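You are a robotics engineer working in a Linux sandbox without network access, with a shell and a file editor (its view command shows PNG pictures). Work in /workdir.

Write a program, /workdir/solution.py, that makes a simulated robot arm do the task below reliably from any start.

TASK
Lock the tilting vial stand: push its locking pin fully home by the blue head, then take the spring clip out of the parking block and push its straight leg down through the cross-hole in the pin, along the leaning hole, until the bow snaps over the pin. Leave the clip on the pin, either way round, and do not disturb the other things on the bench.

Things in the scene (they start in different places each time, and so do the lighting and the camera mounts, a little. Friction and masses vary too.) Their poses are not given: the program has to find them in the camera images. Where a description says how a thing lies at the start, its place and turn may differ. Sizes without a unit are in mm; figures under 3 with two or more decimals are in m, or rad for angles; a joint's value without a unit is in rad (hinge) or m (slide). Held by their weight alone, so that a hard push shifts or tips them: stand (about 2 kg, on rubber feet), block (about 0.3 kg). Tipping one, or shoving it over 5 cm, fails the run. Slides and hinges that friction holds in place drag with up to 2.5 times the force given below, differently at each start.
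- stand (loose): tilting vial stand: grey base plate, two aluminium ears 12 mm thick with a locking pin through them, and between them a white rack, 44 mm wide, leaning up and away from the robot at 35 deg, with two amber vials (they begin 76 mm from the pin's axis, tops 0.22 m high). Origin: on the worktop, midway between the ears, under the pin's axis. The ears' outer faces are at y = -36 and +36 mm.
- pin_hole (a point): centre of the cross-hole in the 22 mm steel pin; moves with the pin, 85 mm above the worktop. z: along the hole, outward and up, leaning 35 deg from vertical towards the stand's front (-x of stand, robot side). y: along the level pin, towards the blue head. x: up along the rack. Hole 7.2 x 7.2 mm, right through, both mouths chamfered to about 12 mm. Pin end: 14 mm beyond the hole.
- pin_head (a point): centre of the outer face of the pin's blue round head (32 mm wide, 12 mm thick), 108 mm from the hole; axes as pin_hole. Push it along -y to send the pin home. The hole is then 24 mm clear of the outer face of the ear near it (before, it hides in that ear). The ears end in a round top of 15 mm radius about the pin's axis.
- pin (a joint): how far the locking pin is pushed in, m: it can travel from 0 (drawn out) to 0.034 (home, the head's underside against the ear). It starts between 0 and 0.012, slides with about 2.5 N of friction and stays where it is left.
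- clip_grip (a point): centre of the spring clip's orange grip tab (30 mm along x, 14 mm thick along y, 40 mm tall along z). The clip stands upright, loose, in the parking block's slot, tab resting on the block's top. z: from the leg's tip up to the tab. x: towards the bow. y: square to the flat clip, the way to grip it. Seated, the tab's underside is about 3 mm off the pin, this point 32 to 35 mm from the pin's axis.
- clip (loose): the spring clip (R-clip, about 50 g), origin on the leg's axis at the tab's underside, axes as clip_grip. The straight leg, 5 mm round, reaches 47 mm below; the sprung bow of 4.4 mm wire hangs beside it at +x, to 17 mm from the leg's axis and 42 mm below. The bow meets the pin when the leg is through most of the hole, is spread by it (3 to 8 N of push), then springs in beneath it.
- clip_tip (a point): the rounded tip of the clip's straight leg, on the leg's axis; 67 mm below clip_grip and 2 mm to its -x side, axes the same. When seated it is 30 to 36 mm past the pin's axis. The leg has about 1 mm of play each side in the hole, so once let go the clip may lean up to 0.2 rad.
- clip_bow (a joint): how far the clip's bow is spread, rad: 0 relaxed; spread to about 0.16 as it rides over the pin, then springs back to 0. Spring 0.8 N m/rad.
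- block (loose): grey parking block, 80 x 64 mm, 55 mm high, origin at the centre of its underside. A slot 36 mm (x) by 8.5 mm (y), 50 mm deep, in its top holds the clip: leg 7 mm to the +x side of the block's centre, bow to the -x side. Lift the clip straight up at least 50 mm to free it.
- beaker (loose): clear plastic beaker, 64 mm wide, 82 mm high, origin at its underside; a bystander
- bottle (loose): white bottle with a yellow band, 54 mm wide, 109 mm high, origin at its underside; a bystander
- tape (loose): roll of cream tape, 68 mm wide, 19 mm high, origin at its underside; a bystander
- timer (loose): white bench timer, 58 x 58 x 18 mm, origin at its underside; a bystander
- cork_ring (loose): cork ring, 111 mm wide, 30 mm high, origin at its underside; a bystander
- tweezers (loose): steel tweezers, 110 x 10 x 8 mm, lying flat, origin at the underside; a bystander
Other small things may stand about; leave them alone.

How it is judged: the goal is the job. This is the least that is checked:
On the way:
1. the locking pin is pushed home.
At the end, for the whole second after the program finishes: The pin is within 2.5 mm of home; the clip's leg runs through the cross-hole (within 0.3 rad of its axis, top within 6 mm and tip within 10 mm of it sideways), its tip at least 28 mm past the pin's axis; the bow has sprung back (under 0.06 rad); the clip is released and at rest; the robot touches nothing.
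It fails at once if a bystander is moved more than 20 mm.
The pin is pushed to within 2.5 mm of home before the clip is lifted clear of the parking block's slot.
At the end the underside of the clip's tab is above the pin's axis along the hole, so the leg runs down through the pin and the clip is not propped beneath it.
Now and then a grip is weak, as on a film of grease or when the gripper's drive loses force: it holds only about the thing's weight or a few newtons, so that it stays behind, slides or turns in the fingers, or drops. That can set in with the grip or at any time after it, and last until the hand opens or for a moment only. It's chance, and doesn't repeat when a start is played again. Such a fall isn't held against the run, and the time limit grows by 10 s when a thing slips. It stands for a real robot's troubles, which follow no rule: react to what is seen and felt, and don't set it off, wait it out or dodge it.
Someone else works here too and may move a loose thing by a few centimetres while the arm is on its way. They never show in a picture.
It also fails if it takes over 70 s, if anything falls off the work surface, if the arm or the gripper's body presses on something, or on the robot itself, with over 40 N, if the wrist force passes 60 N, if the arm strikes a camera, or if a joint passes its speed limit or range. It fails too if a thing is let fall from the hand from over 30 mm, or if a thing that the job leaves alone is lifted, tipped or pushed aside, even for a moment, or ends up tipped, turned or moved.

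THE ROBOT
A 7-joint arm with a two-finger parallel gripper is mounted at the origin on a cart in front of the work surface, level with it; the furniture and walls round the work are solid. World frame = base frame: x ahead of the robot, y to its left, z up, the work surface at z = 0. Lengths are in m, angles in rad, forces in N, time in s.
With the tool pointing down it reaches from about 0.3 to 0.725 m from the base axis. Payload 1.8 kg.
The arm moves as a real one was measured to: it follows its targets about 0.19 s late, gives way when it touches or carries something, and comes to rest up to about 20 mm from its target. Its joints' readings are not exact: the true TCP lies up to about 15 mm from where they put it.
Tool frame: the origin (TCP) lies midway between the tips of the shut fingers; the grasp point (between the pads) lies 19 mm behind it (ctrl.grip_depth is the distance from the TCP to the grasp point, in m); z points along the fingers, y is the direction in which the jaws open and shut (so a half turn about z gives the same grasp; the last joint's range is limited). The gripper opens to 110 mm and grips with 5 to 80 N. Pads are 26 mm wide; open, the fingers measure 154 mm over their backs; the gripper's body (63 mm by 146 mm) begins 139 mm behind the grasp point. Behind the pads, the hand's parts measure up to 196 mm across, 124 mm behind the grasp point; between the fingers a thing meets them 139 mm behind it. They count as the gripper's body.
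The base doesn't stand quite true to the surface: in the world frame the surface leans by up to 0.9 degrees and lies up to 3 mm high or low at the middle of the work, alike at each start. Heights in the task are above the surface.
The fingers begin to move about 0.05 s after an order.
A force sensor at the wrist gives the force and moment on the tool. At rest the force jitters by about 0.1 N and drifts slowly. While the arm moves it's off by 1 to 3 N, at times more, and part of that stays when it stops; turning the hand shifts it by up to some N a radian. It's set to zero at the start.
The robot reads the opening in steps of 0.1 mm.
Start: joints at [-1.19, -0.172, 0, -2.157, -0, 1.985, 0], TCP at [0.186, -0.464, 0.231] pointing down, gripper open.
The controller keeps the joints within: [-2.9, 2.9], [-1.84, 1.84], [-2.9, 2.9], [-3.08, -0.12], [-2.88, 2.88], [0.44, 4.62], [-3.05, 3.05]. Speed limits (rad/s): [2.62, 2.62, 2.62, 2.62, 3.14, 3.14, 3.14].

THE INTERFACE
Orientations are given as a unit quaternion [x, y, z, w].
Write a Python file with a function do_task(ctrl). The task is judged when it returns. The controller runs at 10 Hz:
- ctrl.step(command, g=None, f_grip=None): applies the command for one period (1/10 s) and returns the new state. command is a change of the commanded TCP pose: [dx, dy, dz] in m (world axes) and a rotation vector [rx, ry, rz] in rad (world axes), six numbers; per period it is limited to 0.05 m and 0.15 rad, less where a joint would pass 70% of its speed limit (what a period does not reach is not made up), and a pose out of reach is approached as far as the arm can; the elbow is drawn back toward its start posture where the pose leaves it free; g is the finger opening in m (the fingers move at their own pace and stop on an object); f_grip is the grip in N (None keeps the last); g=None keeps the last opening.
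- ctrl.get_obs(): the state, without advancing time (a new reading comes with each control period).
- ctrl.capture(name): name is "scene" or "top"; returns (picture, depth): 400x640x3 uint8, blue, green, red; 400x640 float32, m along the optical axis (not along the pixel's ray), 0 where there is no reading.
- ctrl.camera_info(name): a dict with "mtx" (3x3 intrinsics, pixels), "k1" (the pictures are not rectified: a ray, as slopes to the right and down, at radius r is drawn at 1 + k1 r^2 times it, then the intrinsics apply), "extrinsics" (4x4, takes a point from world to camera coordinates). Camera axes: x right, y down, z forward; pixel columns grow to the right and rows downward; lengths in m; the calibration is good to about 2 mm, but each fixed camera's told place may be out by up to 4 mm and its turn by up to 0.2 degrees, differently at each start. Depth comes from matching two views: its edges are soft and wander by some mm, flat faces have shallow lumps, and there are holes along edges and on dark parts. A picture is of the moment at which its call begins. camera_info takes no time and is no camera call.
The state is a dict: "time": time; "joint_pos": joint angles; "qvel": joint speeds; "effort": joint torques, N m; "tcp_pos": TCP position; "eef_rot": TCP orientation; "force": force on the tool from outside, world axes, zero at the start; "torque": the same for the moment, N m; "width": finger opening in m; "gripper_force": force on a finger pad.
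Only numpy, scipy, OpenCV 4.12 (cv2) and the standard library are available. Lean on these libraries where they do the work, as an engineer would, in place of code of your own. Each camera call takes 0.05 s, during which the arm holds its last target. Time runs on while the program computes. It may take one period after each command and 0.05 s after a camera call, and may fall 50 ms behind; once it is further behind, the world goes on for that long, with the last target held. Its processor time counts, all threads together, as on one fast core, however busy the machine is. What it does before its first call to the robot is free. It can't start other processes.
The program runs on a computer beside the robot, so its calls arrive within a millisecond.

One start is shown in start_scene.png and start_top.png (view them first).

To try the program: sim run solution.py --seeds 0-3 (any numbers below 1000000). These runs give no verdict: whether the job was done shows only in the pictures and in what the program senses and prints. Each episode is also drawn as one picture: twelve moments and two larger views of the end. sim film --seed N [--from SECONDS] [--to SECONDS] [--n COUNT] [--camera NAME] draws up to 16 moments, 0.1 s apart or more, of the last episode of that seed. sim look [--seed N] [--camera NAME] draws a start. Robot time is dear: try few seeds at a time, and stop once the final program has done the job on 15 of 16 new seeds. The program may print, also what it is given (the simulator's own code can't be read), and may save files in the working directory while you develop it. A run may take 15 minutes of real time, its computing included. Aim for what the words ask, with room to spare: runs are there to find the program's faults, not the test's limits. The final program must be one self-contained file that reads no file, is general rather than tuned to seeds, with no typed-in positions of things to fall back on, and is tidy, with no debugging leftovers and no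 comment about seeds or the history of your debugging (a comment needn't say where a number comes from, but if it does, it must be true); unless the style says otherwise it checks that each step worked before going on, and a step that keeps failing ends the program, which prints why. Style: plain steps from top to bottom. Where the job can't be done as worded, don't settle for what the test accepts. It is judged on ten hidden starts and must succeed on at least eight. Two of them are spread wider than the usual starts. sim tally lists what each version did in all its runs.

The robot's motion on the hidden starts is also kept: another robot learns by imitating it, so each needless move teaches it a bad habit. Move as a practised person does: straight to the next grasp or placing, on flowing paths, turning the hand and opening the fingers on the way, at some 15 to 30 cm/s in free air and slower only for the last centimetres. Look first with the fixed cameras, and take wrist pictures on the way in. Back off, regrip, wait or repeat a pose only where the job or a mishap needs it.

View /workdir/start_scene.png

View /workdir/start_top.png

```bash
cd /workdir; ls -la; sim --help; sim run --help; sim look --help; sim film --help; nproc; python3 -c "import numpy, scipy, cv2; print(numpy.__version__, scipy.__version__, cv2.__version__)"; python3 -c "import matplotlib"
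```

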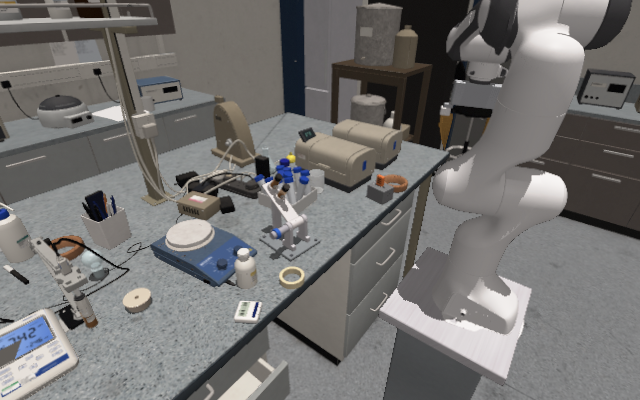

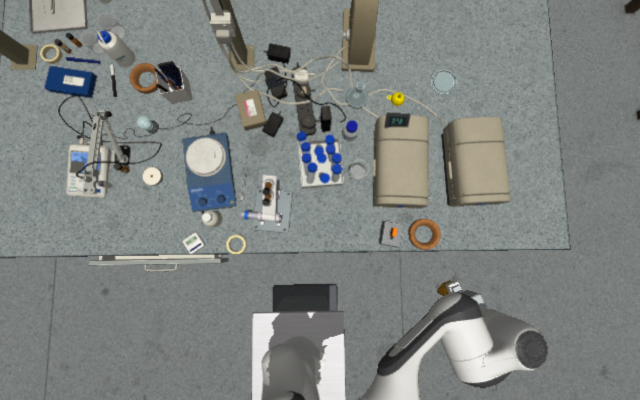

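```text
total 748
drwxr-xr-x  3 agent agent   4096 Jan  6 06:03 .
drwxr-xr-x 23 root  root    4096 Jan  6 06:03 ..
drwxr-xr-x  2 agent agent   4096 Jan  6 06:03 pics
-rw-r--r--  1 agent agent 359512 Jan  1  1970 start_scene.png
-rw-r--r--  1 agent agent 392722 Jan  1  1970 start_top.png
usage: sim [-h] {run,look,film,tally} ...

positional arguments:
  {run,look,film,tally}

options:
  -h, --help            show this help message and exit
usage: sim run [-h] [--seeds SEEDS] [--film] program

positional arguments:
  program

options:
  -h, --help     show this help message and exit
  --seeds SEEDS
  --film
usage: sim look [-h] [--seed SEED] [--camera CAMERA]

options:
  -h, --help       show this help message and exit
  --seed SEED
  --camera CAMERA
usage: sim film [-h] [--seed SEED] [--from START] [--to STOP] [--n N]
                [--camera CAMERA]

options:
  -h, --help       show this help message and exit
  --seed SEED
  --from START
  --to STOP
  --n N
  --camera CAMERA
4
2.3.5 1.16.1 4.12.0
Traceback (most recent call last):
  File "<string>", line 1, in <module>
    import matplotlib
ModuleNotFoundError: No module named 'matplotlib'
```

```bash
cd /workdir; mkdir -p dev data; cat > dev/grab.py <<'E'
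import numpy as np, pickle, time, os
def do_task(ctrl):
    out={'obs':ctrl.get_obs(),'gd':ctrl.grip_depth}
    for n in('scene','top'):
        out[n]=[ctrl.capture(n) for _ in range(4)]
        out[n+'_info']=ctrl.camera_info(n)
        print(n,out[n+'_info'])
    print(out['obs'],out['gd'],[a for a in dir(ctrl) if not a.startswith('_')])
    k=len([f for f in os.listdir('/workdir/data') if f.startswith('g')])
    pickle.dump(out,open('/workdir/data/g%d.pkl'%k,'wb'))
E
time sim run dev/grab.py --seeds 0-1; ls data pics; sim look --seed 2 --camera top; sim tally
```

```text
seed 0: ran (1.7 s)
  peaks (forces smoothed over 0.04 s; joint_speed as a share of its limit): {'wrist_N': 0.08, 'joint_speed': 0.0}
  printed:
    scene {'mtx': array([[332.04003483,   0.        , 321.81435639],
           [  0.        , 332.04003483, 200.78135604],
           [  0.        ,   0.        ,   1.        ]]), 'k1': -0.019150341218870142, 'extrinsics': array([[-0.8063348 , -0.59137319, -0.01009644,  0.35758061],
           [-0.29816113,  0.4211656 , -0.85657427,  0.25722136],
           [ 0.51080733, -0.68767528, -0.51592498,  0.86439289],
           [ 0.        ,  0.        ,  0.        ,  1.        ]])}
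    top {'mtx': array([[384.08673367,   0.        , 322.14259088],
           [  0.        , 384.08673367, 199.15608005],
           [  0.        ,   0.        ,   1.        ]]), 'k1': 0.01949876472821413, 'extrinsics': array([[ 0.00412834, -0.99997938,  0.00491989, -0.063911  ],
           [-0.99533897, -0.00458312, -0.0963293 ,  0.54655787],
           [ 0.09634987, -0.00449928, -0.99533736,  1.34289344],
           [ 0.        ,  0.        ,  0.        ,  1.        ]])}
    {'time': 0.0, 'joint_pos': array([-1.19000832e+00, -1.67626864e-01,  3.44533853e-06, -2.15859647e+00,
           -3.35034525e-07,  1.98540084e+00,  2.16568446e-05]), 'qvel': array([-0.00186337, -0.00143708, -0.00134376, -0.00056982,  0.00089753,
            0.00234565,  0.00097334]), 'effort': array([  0.3666132 , -27.82191167,   0.26364497,  25.72120084,
             0.78214556,   2.78232076,  -0.04871943]), 'tcp_pos': array([ 0.18543081, -0.46319453,  0.22823391]), 'eef_rot': array([ 0.82813788, -0.56051753, -0.00230614, -0.00156028]), 'force': array([0., 0., 0.]), 'torque': array([-0.00143347, -0.00092722, -0.00215617]), 'gripper_force': 0.0, 'width': 0.11046} 0.0189 ['IKError', 'camera_info', 'capture', 'get_obs', 'grip_depth', 'step']
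seed 1: ran (1.7 s)
  peaks (forces smoothed over 0.04 s; joint_speed as a share of its limit): {'wrist_N': 0.08, 'joint_speed': 0.0}
  printed:
    scene {'mtx': array([[332.04003483,   0.        , 321.81435639],
           [  0.        , 332.04003483, 200.78135604],
           [  0.        ,   0.        ,   1.        ]]), 'k1': -0.019150341218870142, 'extrinsics': array([[-0.78149503, -0.62385563,  0.00834715,  0.39286974],
           [-0.32957606,  0.40142151, -0.85454104,  0.26883686],
           [ 0.52975951, -0.67057059, -0.5193168 ,  0.86223468],
           [ 0.        ,  0.        ,  0.        ,  1.        ]])}
    top {'mtx': array([[384.08673367,   0.        , 322.14259088],
           [  0.        , 384.08673367, 199.15608005],
           [  0.        ,   0.        ,   1.        ]]), 'k1': 0.01949876472821413, 'extrinsics': array([[-0.01922026, -0.99977016,  0.00949779, -0.07195541],
           [-0.99724573,  0.01848938, -0.0718268 ,  0.51678642],
           [ 0.07163469, -0.01085216, -0.9973719 ,  1.35245605],
           [ 0.        ,  0.        ,  0.        ,  1.        ]])}
    {'time': 0.0, 'joint_pos': array([-1.18999448e+00, -1.67614184e-01, -1.58509625e-05, -2.15861025e+00,
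            3.57362134e-06,  1.98543744e+00, -5.69211068e-06]), 'qvel': array([-0.00161157, -0.00079759,  0.00194147,  0.00091982,  0.00111367,
            0.00103861,  0.00146666]), 'effort': array([  0.3671738 , -27.81774031,   0.2656503 ,  25.72616638,
             0.78586135,   2.78392285,  -0.04878474]), 'tcp_pos': array([ 0.18543179, -0.46320007,  0.22822426]), 'eef_rot': array([ 0.82814366, -0.56050902, -0.00230001, -0.00156029]), 'force': array([0., 0., 0.]), 'torque': array([ 0.00212773, -0.00486815,  0.00144029]), 'gripper_force': 0.0, 'width': 0.11046} 0.0189 ['IKError', 'camera_info', 'capture', 'get_obs', 'grip_depth', 'step']
2 run
data:
g0.pkl
g1.pkl

pics:
picture: /workdir/pics/look_1.png
version 1, dev/grab.py: 2 runs, on seeds 0-1; peak wrist force 0 N, highest fall 0 mm, largest shift of a thing to be left alone 0 mm
The program as it stands hasn't run.

real	0m8.455s
user	0m0.016s
sys	0m0.012s
```

```bash
cd /workdir; cat > dev/v.py <<'E'
import pickle,cv2,numpy as np,sys
def proj(info,P):
    P=np.atleast_2d(P);E=info['extrinsics'];c=P@E[:3,:3].T+E[:3,3];s=c[:,:2]/c[:,2:];s=s*(1+info['k1']*(s**2).sum(1,keepdims=True));K=info['mtx']
    return s*[K[0,0],K[1,1]]+K[:2,2]
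d=pickle.load(open(sys.argv[1],'rb'))
rows=[]
for n in('scene','top'):
    im,dp=d[n][0]
    print(np.std(im.astype(float)-d[n][1][0]),np.median(np.abs(dp-d[n][1][1])))
    print(np.linalg.inv(d[n+'_info']['extrinsics'])[:3,3])
    r=[]
    for P in eval(sys.argv[2]):
        u,v=proj(d[n+'_info'],P)[0].astype(int);h=45
        a=cv2.resize(im[v-h:v+h,u-h:u+h],None,fx=5,fy=5,interpolation=cv2.INTER_NEAREST)
        z=dp[v-h:v+h,u-h:u+h];m=np.median(z[z>0])
        b=cv2.applyColorMap(np.clip((z-m+.2)/.35*255,0,255).astype('u1'),cv2.COLORMAP_TURBO);b[z==0]=0
        r+=[a,cv2.resize(b,None,fx=5,fy=5,interpolation=cv2.INTER_NEAREST)]
    rows.append(np.hstack(r))
cv2.imwrite('pics/v.png',np.vstack(rows))
E
python3 dev/v.py data/g0.pkl "[[.48,.1,.08],[.42,-.3,.06]]"
```

View /workdir/pics/v.png

View /workdir/pics/look_1.png

```text
0.5880439460562635 0.0033135414
[-0.06114908  0.71536632  0.67422574]
1.546555273300028 0.0042159557
[ 0.41709728 -0.06681686  1.38670419]
```

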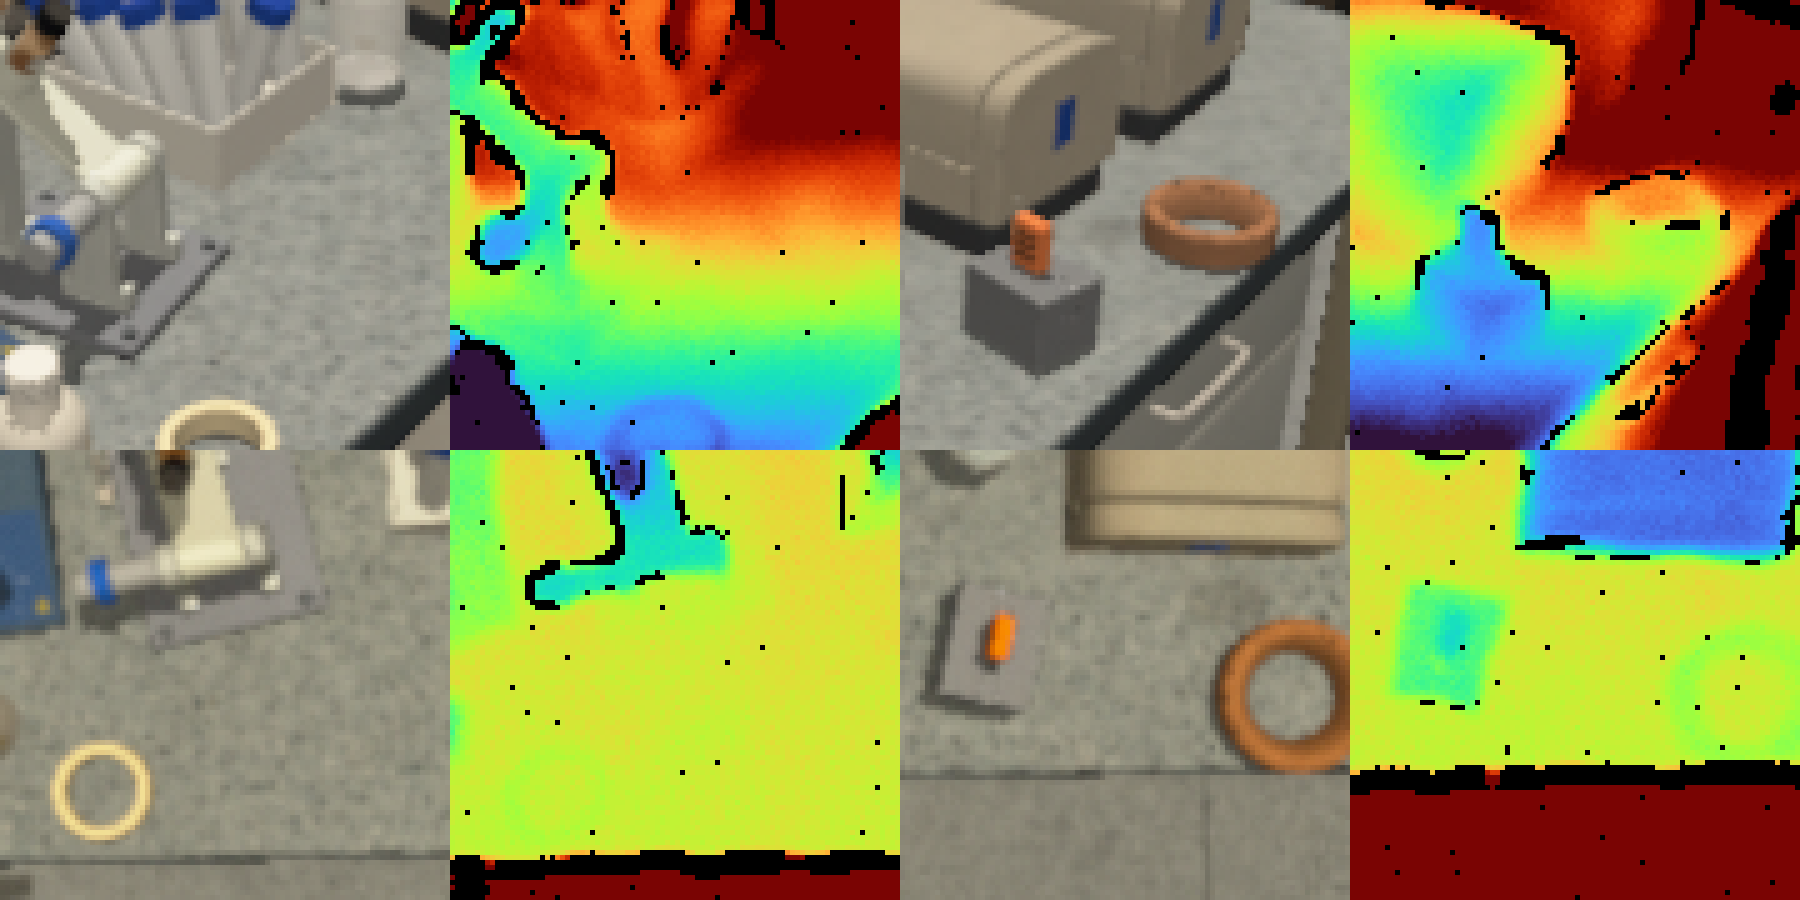

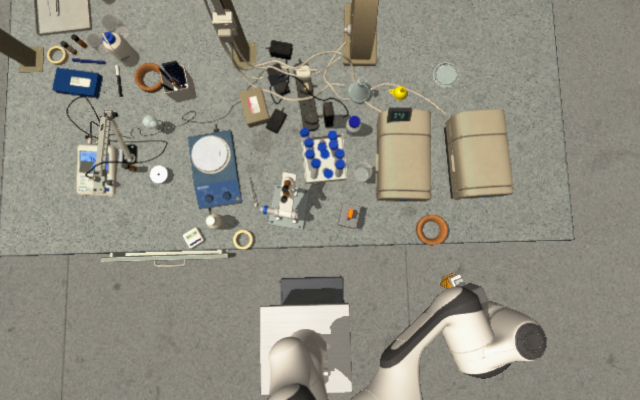

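```bash
cd /workdir; sed -i '/print/d' dev/grab.py; sim run dev/grab.py --seeds 2-11 | grep -c ran; cat > dev/m.py <<'E'
import pickle,cv2,numpy as np
T=[];S=[]
for k in range(12):
    d=pickle.load(open(f'data/g{k}.pkl','rb'))
    T.append(cv2.resize(d['top'][0][0][130:290,170:470],None,fx=2,fy=2,interpolation=cv2.INTER_CUBIC))
    S.append(cv2.resize(d['scene'][0][0][140:310,200:440],None,fx=2.5,fy=2.5,interpolation=cv2.INTER_CUBIC))
for n,A in(('t',T),('s',S)):
    cv2.imwrite(f'pics/{n}.png',np.vstack([np.hstack(A[i:i+3]) for i in range(0,12,3)]))
E
python3 dev/m.py
```

View /workdir/pics/t.png

View /workdir/pics/s.png

```text
10
```

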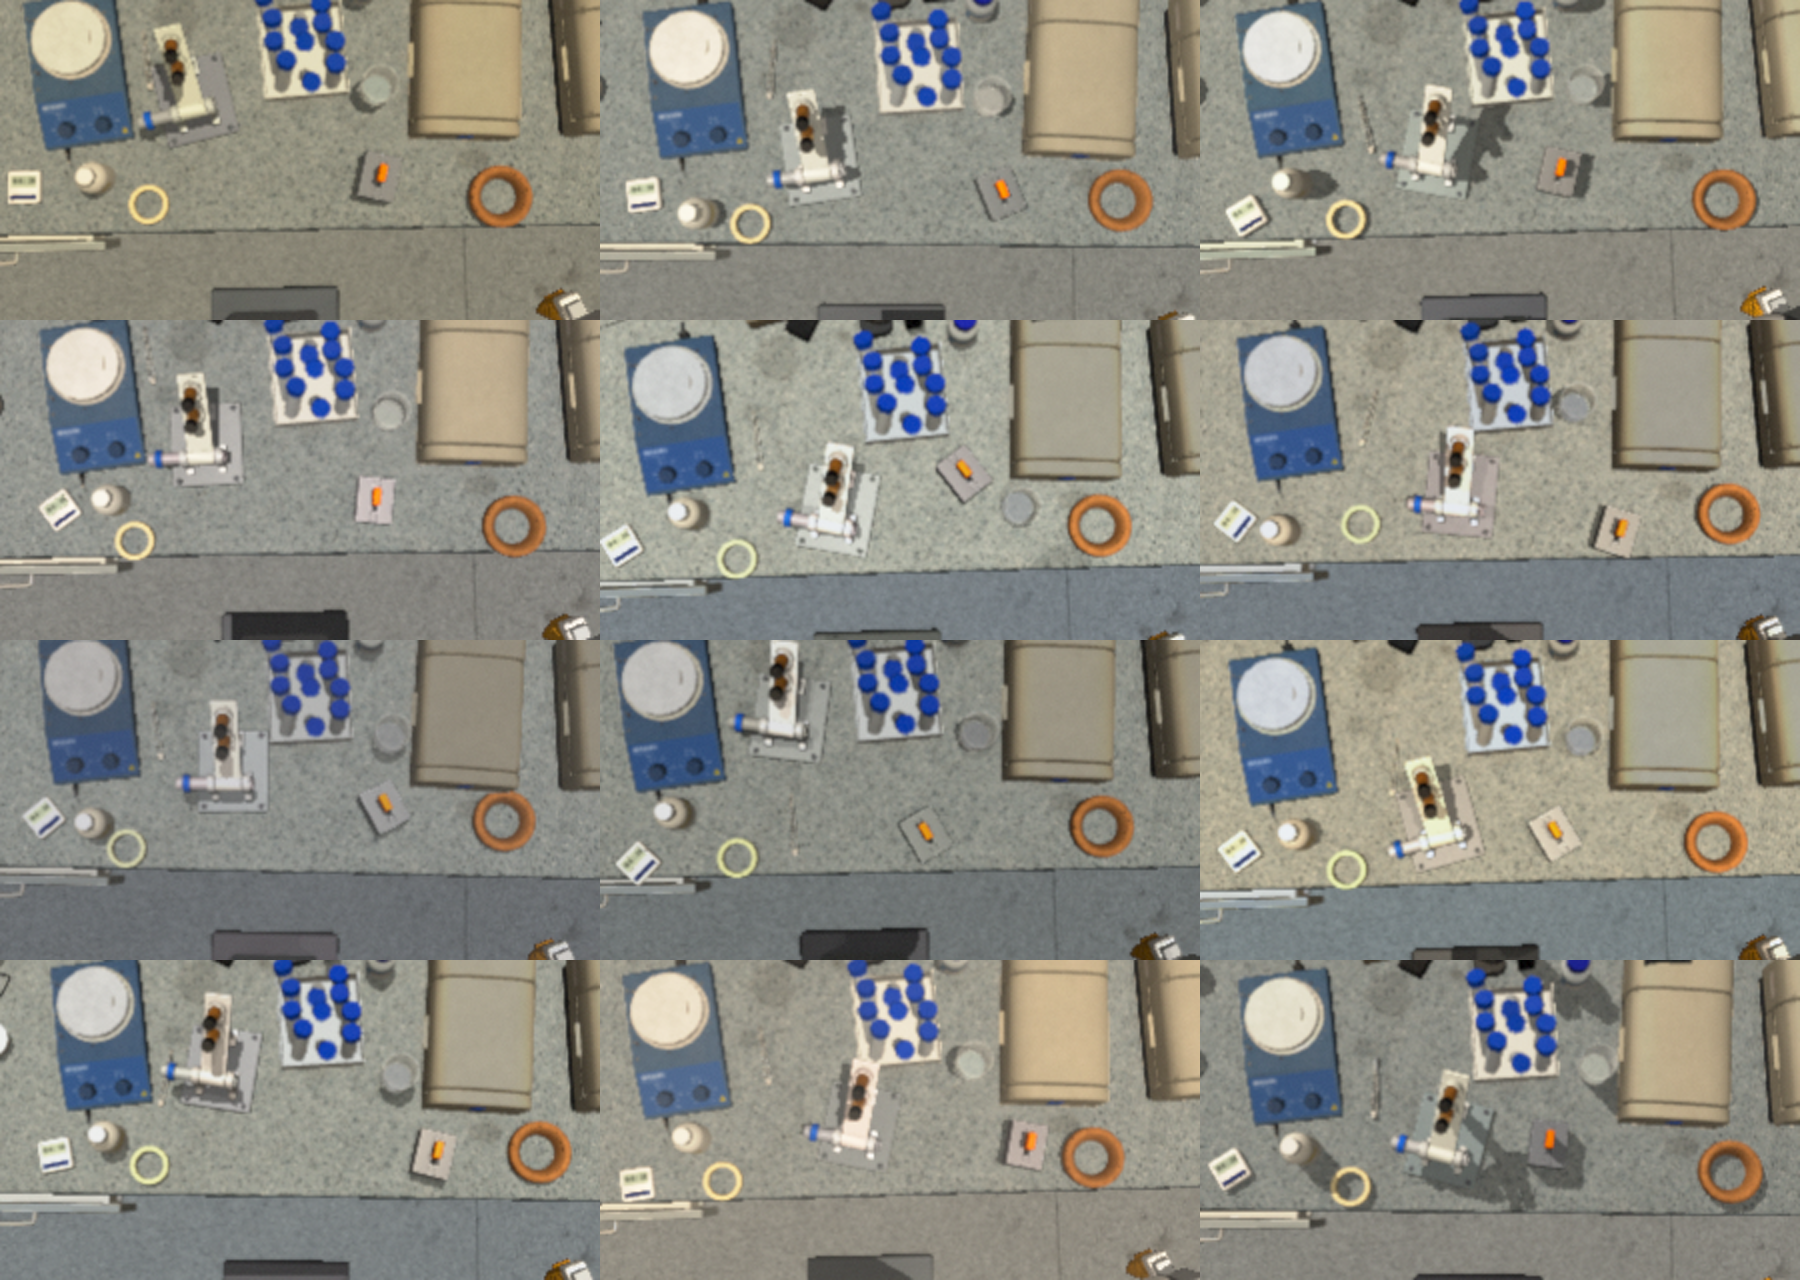

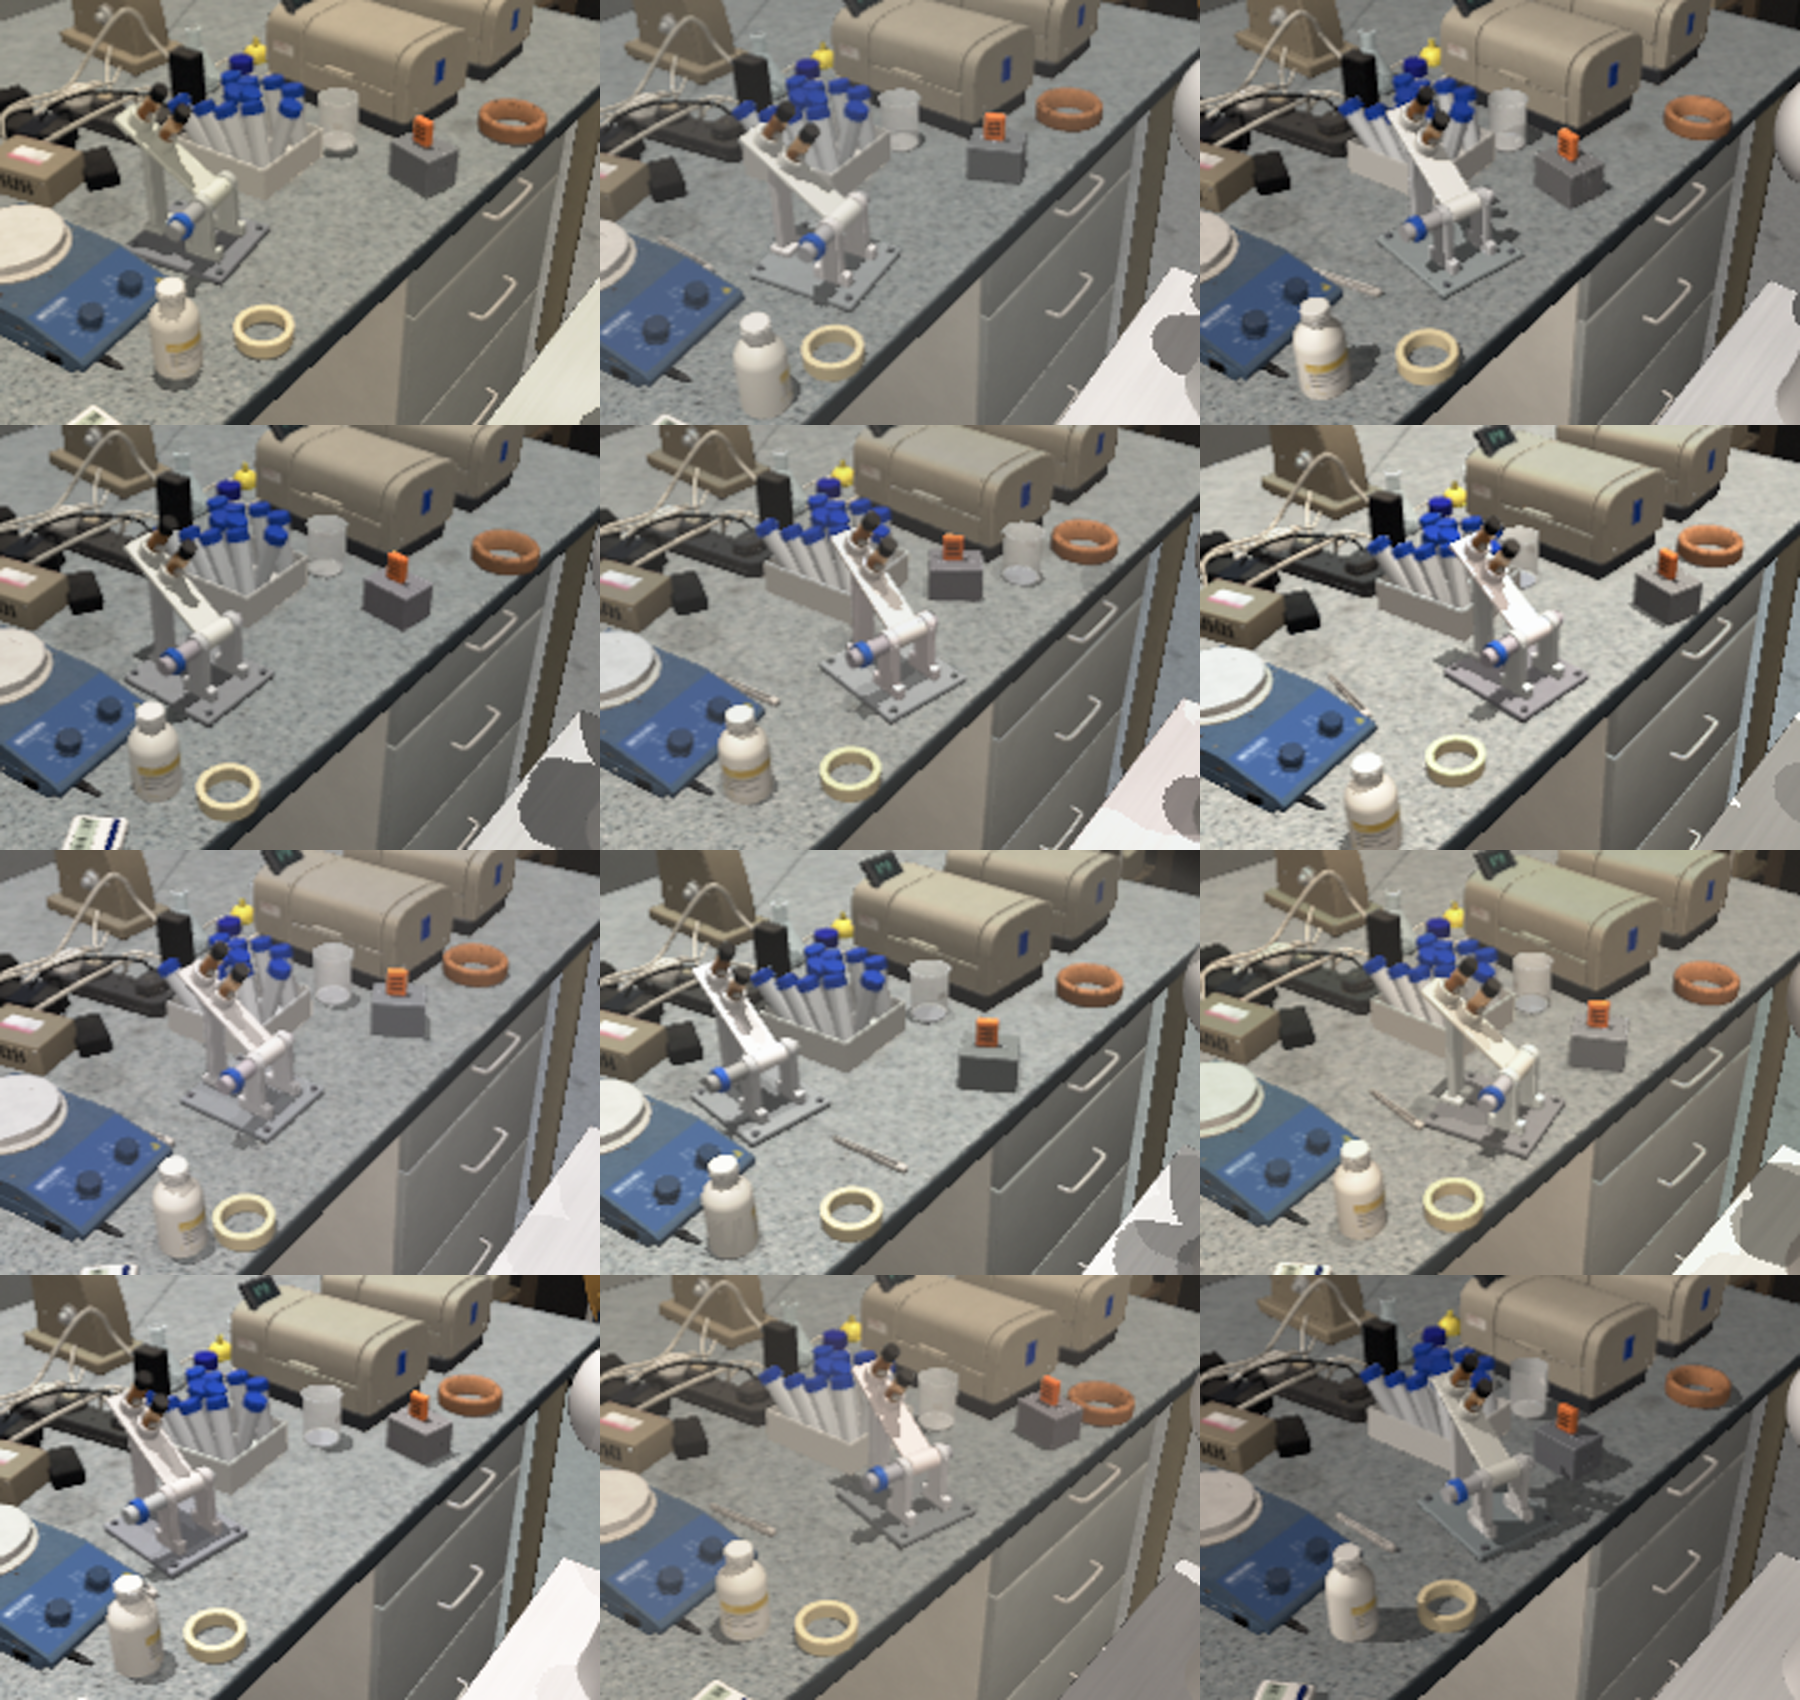

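```bash
cd /workdir; cat > dev/c.py <<'E'
import pickle,cv2,numpy as np
def proj(info,P):
    P=np.asarray(P,float);E=info['extrinsics'];c=P@E[:3,:3].T+E[:3,3];s=c[...,:2]/c[...,2:];s=s*(1+info['k1']*(s**2).sum(-1,keepdims=True));K=info['mtx']
    return s*[K[0,0],K[1,1]]+K[:2,2]
def rays(info,uv):
    K=info['mtx'];d=(np.asarray(uv,float)-K[:2,2])/K[0,0];s=d
    for _ in range(4): s=d/(1+info['k1']*(s**2).sum(-1,keepdims=True))
    T=np.linalg.inv(info['extrinsics'])
    return T[:3,3],np.concatenate([s,np.ones_like(s[...,:1])],-1)@T[:3,:3].T
def cloud(info,dp):
    v,u=np.mgrid[:400,:640];o,r=rays(info,np.stack([u,v],-1));P=o+r*dp[...,None];P[dp==0]=np.nan;return P
def load(k): return pickle.load(open(f'/workdir/data/g{k}.pkl','rb'))
def md(fr):
    D=np.array([f[1] for f in fr]);n=(D>0).sum(0);return D.sum(0)/np.maximum(n,1)
E
cat > dev/h.py <<'E'
from c import *
R=[]
for k in range(12):
    d=load(k);P=cloud(d['top_info'],md(d['top']));im=d['top'][0][0]
    m=(np.abs(P[...,2])<.015)&(P[...,0]>.36)&(P[...,0]<.8)&(np.abs(P[...,1])<.5)
    out=[]
    for n in('top','scene'):
        Q=cloud(d[n+'_info'],md(d[n]));m=(np.abs(Q[...,2])<.015)&(Q[...,0]>.36)&(Q[...,0]<.8)&(np.abs(Q[...,1])<.5);q=Q[m]
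        A=np.c_[q[:,0]-.45,q[:,1],np.ones(len(q))];w=np.ones(len(q),bool)
        for _ in range(6): c=np.linalg.lstsq(A[w],q[w,2],rcond=None)[0];w=np.abs(A@c-q[:,2])<.004
        out+=[(c*1000).round(1)]
    print(k,out)
    if k<4:
        z=P[130:290,200:440,2];b=cv2.applyColorMap(np.clip(np.nan_to_num(z+.01)/.2*255,0,255).astype('u1'),cv2.COLORMAP_TURBO);b[np.isnan(z)]=0
        R.append(cv2.resize(np.hstack([im[130:290,200:440],b]),None,fx=3,fy=3,interpolation=cv2.INTER_NEAREST))
cv2.imwrite('pics/v.png',np.vstack(R))
E
python3 dev/h.py
cat > dev/ik.py <<'E'
import numpy as np
from scipy.spatial.transform import Rotation as Ro
from scipy.optimize import least_squares
DH=[(0,.333,0),(0,0,-np.pi/2),(0,.316,np.pi/2),(.0825,0,np.pi/2),(-.0825,.384,-np.pi/2),(0,0,np.pi/2),(.088,0,np.pi/2)]
def fk(q,L=0):
    T=np.eye(4)
    for (a,d,al),t in zip(DH,q):
        c,s,ca,sa=np.cos(t),np.sin(t),np.cos(al),np.sin(al)
        T=T@np.array([[c,-s,0,a],[s*ca,c*ca,-sa,-d*sa],[s*sa,c*sa,ca,d*ca],[0,0,0,1]])
    T[:3,3]+=T[:3,2]*(.107+L);return T
if __name__=='__main__':
    q0=np.array([-1.19000832,-.167626864,0,-2.15859647,0,1.98540084,0]);T=fk(q0);print(T);L=T[2,3]-.22823391;print(L,fk(q0,L))
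    for x in(.36,.40,.45,.55):
      for tilt in(20,35):
        R=Ro.from_euler('y',-tilt,degrees=True).as_matrix()@np.diag([1,-1,-1])
        def f(q):
            T=fk(q,L);return np.r_[T[:3,3]-[x,0,.11],Ro.from_matrix(T[:3,:3]@R.T).as_rotvec(),1e-3*q[2]]
        print(x,tilt,least_squares(f,[0,0,0,-2.3,0,2.5,0]).x.round(2))
E
python3 dev/ik.py
```

View /workdir/pics/v.png

```text
0 [array([-10.7,  -0.2,  -4.8]), array([-10.3,  -2.9,  -2.8])]
1 [array([-12.6,  -3.9,   6. ]), array([-15.7,  -1.8,   3.5])]
2 [array([-11.2,  -1.9,   7.8]), array([-12.7,  -2.8,   1.4])]
3 [array([-13.1,  -6.3,   3.1]), array([-12.8,  -6.5,   5.9])]
4 [array([-15.6,  -3.2,  -4.5]), array([-14.1,  -7. ,   6.6])]
5 [array([-14.2,  -3. ,   4.8]), array([-10.4,  -7.8,   2.4])]
6 [array([-14. ,  -4.1,  10.4]), array([-11.3,  -6.2,   6.8])]
7 [array([-9.2, -2. ,  5.1]), array([-14.5,  -3.9,   5.2])]
8 [array([-15.6,  -1.9,  10.8]), array([-9.5, -5.8,  6.8])]
9 [array([-12.2,  -3.6,   4.1]), array([-11.3,  -3. ,   4.6])]
10 [array([-14.8,  -0.1,   1.1]), array([-11.8,  -3.3,   2.8])]
11 [array([-16.1,  -4.3,  -1.9]), array([-15.6,  -6.1,   4.6])]
[[ 3.71646386e-01 -9.28372059e-01 -2.06963315e-03  1.85928781e-01]
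 [-9.28357665e-01 -3.71652148e-01  5.16986004e-03 -4.64442587e-01]
 [-5.56873722e-03  1.20747202e-16 -9.99984494e-01  4.69530174e-01]
 [ 0.00000000e+00  0.00000000e+00  0.00000000e+00  1.00000000e+00]]
0.24129626381977878 [[ 3.71646386e-01 -9.28372059e-01 -2.06963315e-03  1.85429386e-01]
 [-9.28357665e-01 -3.71652148e-01  5.16986004e-03 -4.63195119e-01]
 [-5.56873722e-03  1.20747202e-16 -9.99984494e-01  2.28237651e-01]
 [ 0.00000000e+00  0.00000000e+00  0.00000000e+00  1.00000000e+00]]
0.36 20 [ 0.   -0.84 -0.   -3.15  0.    2.66  0.  ]
0.36 35 [ 0.   -2.78 -0.   -3.77 -0.    1.61  0.  ]
0.4 20 [ 0.   -0.63  0.   -3.04  0.    2.75  0.  ]
0.4 35 [ 0.   -0.73 -0.   -3.3  -0.    3.18  0.  ]
0.45 20 [ 0.   -0.43 -0.   -2.89  0.    2.81  0.  ]
0.45 35 [ 0.   -0.46  0.   -3.14  0.    3.3   0.  ]
0.55 20 [ 0.   -0.12  0.   -2.59  0.    2.82 -0.  ]
0.55 35 [-0.   -0.13 -0.   -2.83 -0.    3.31  0.  ]
```

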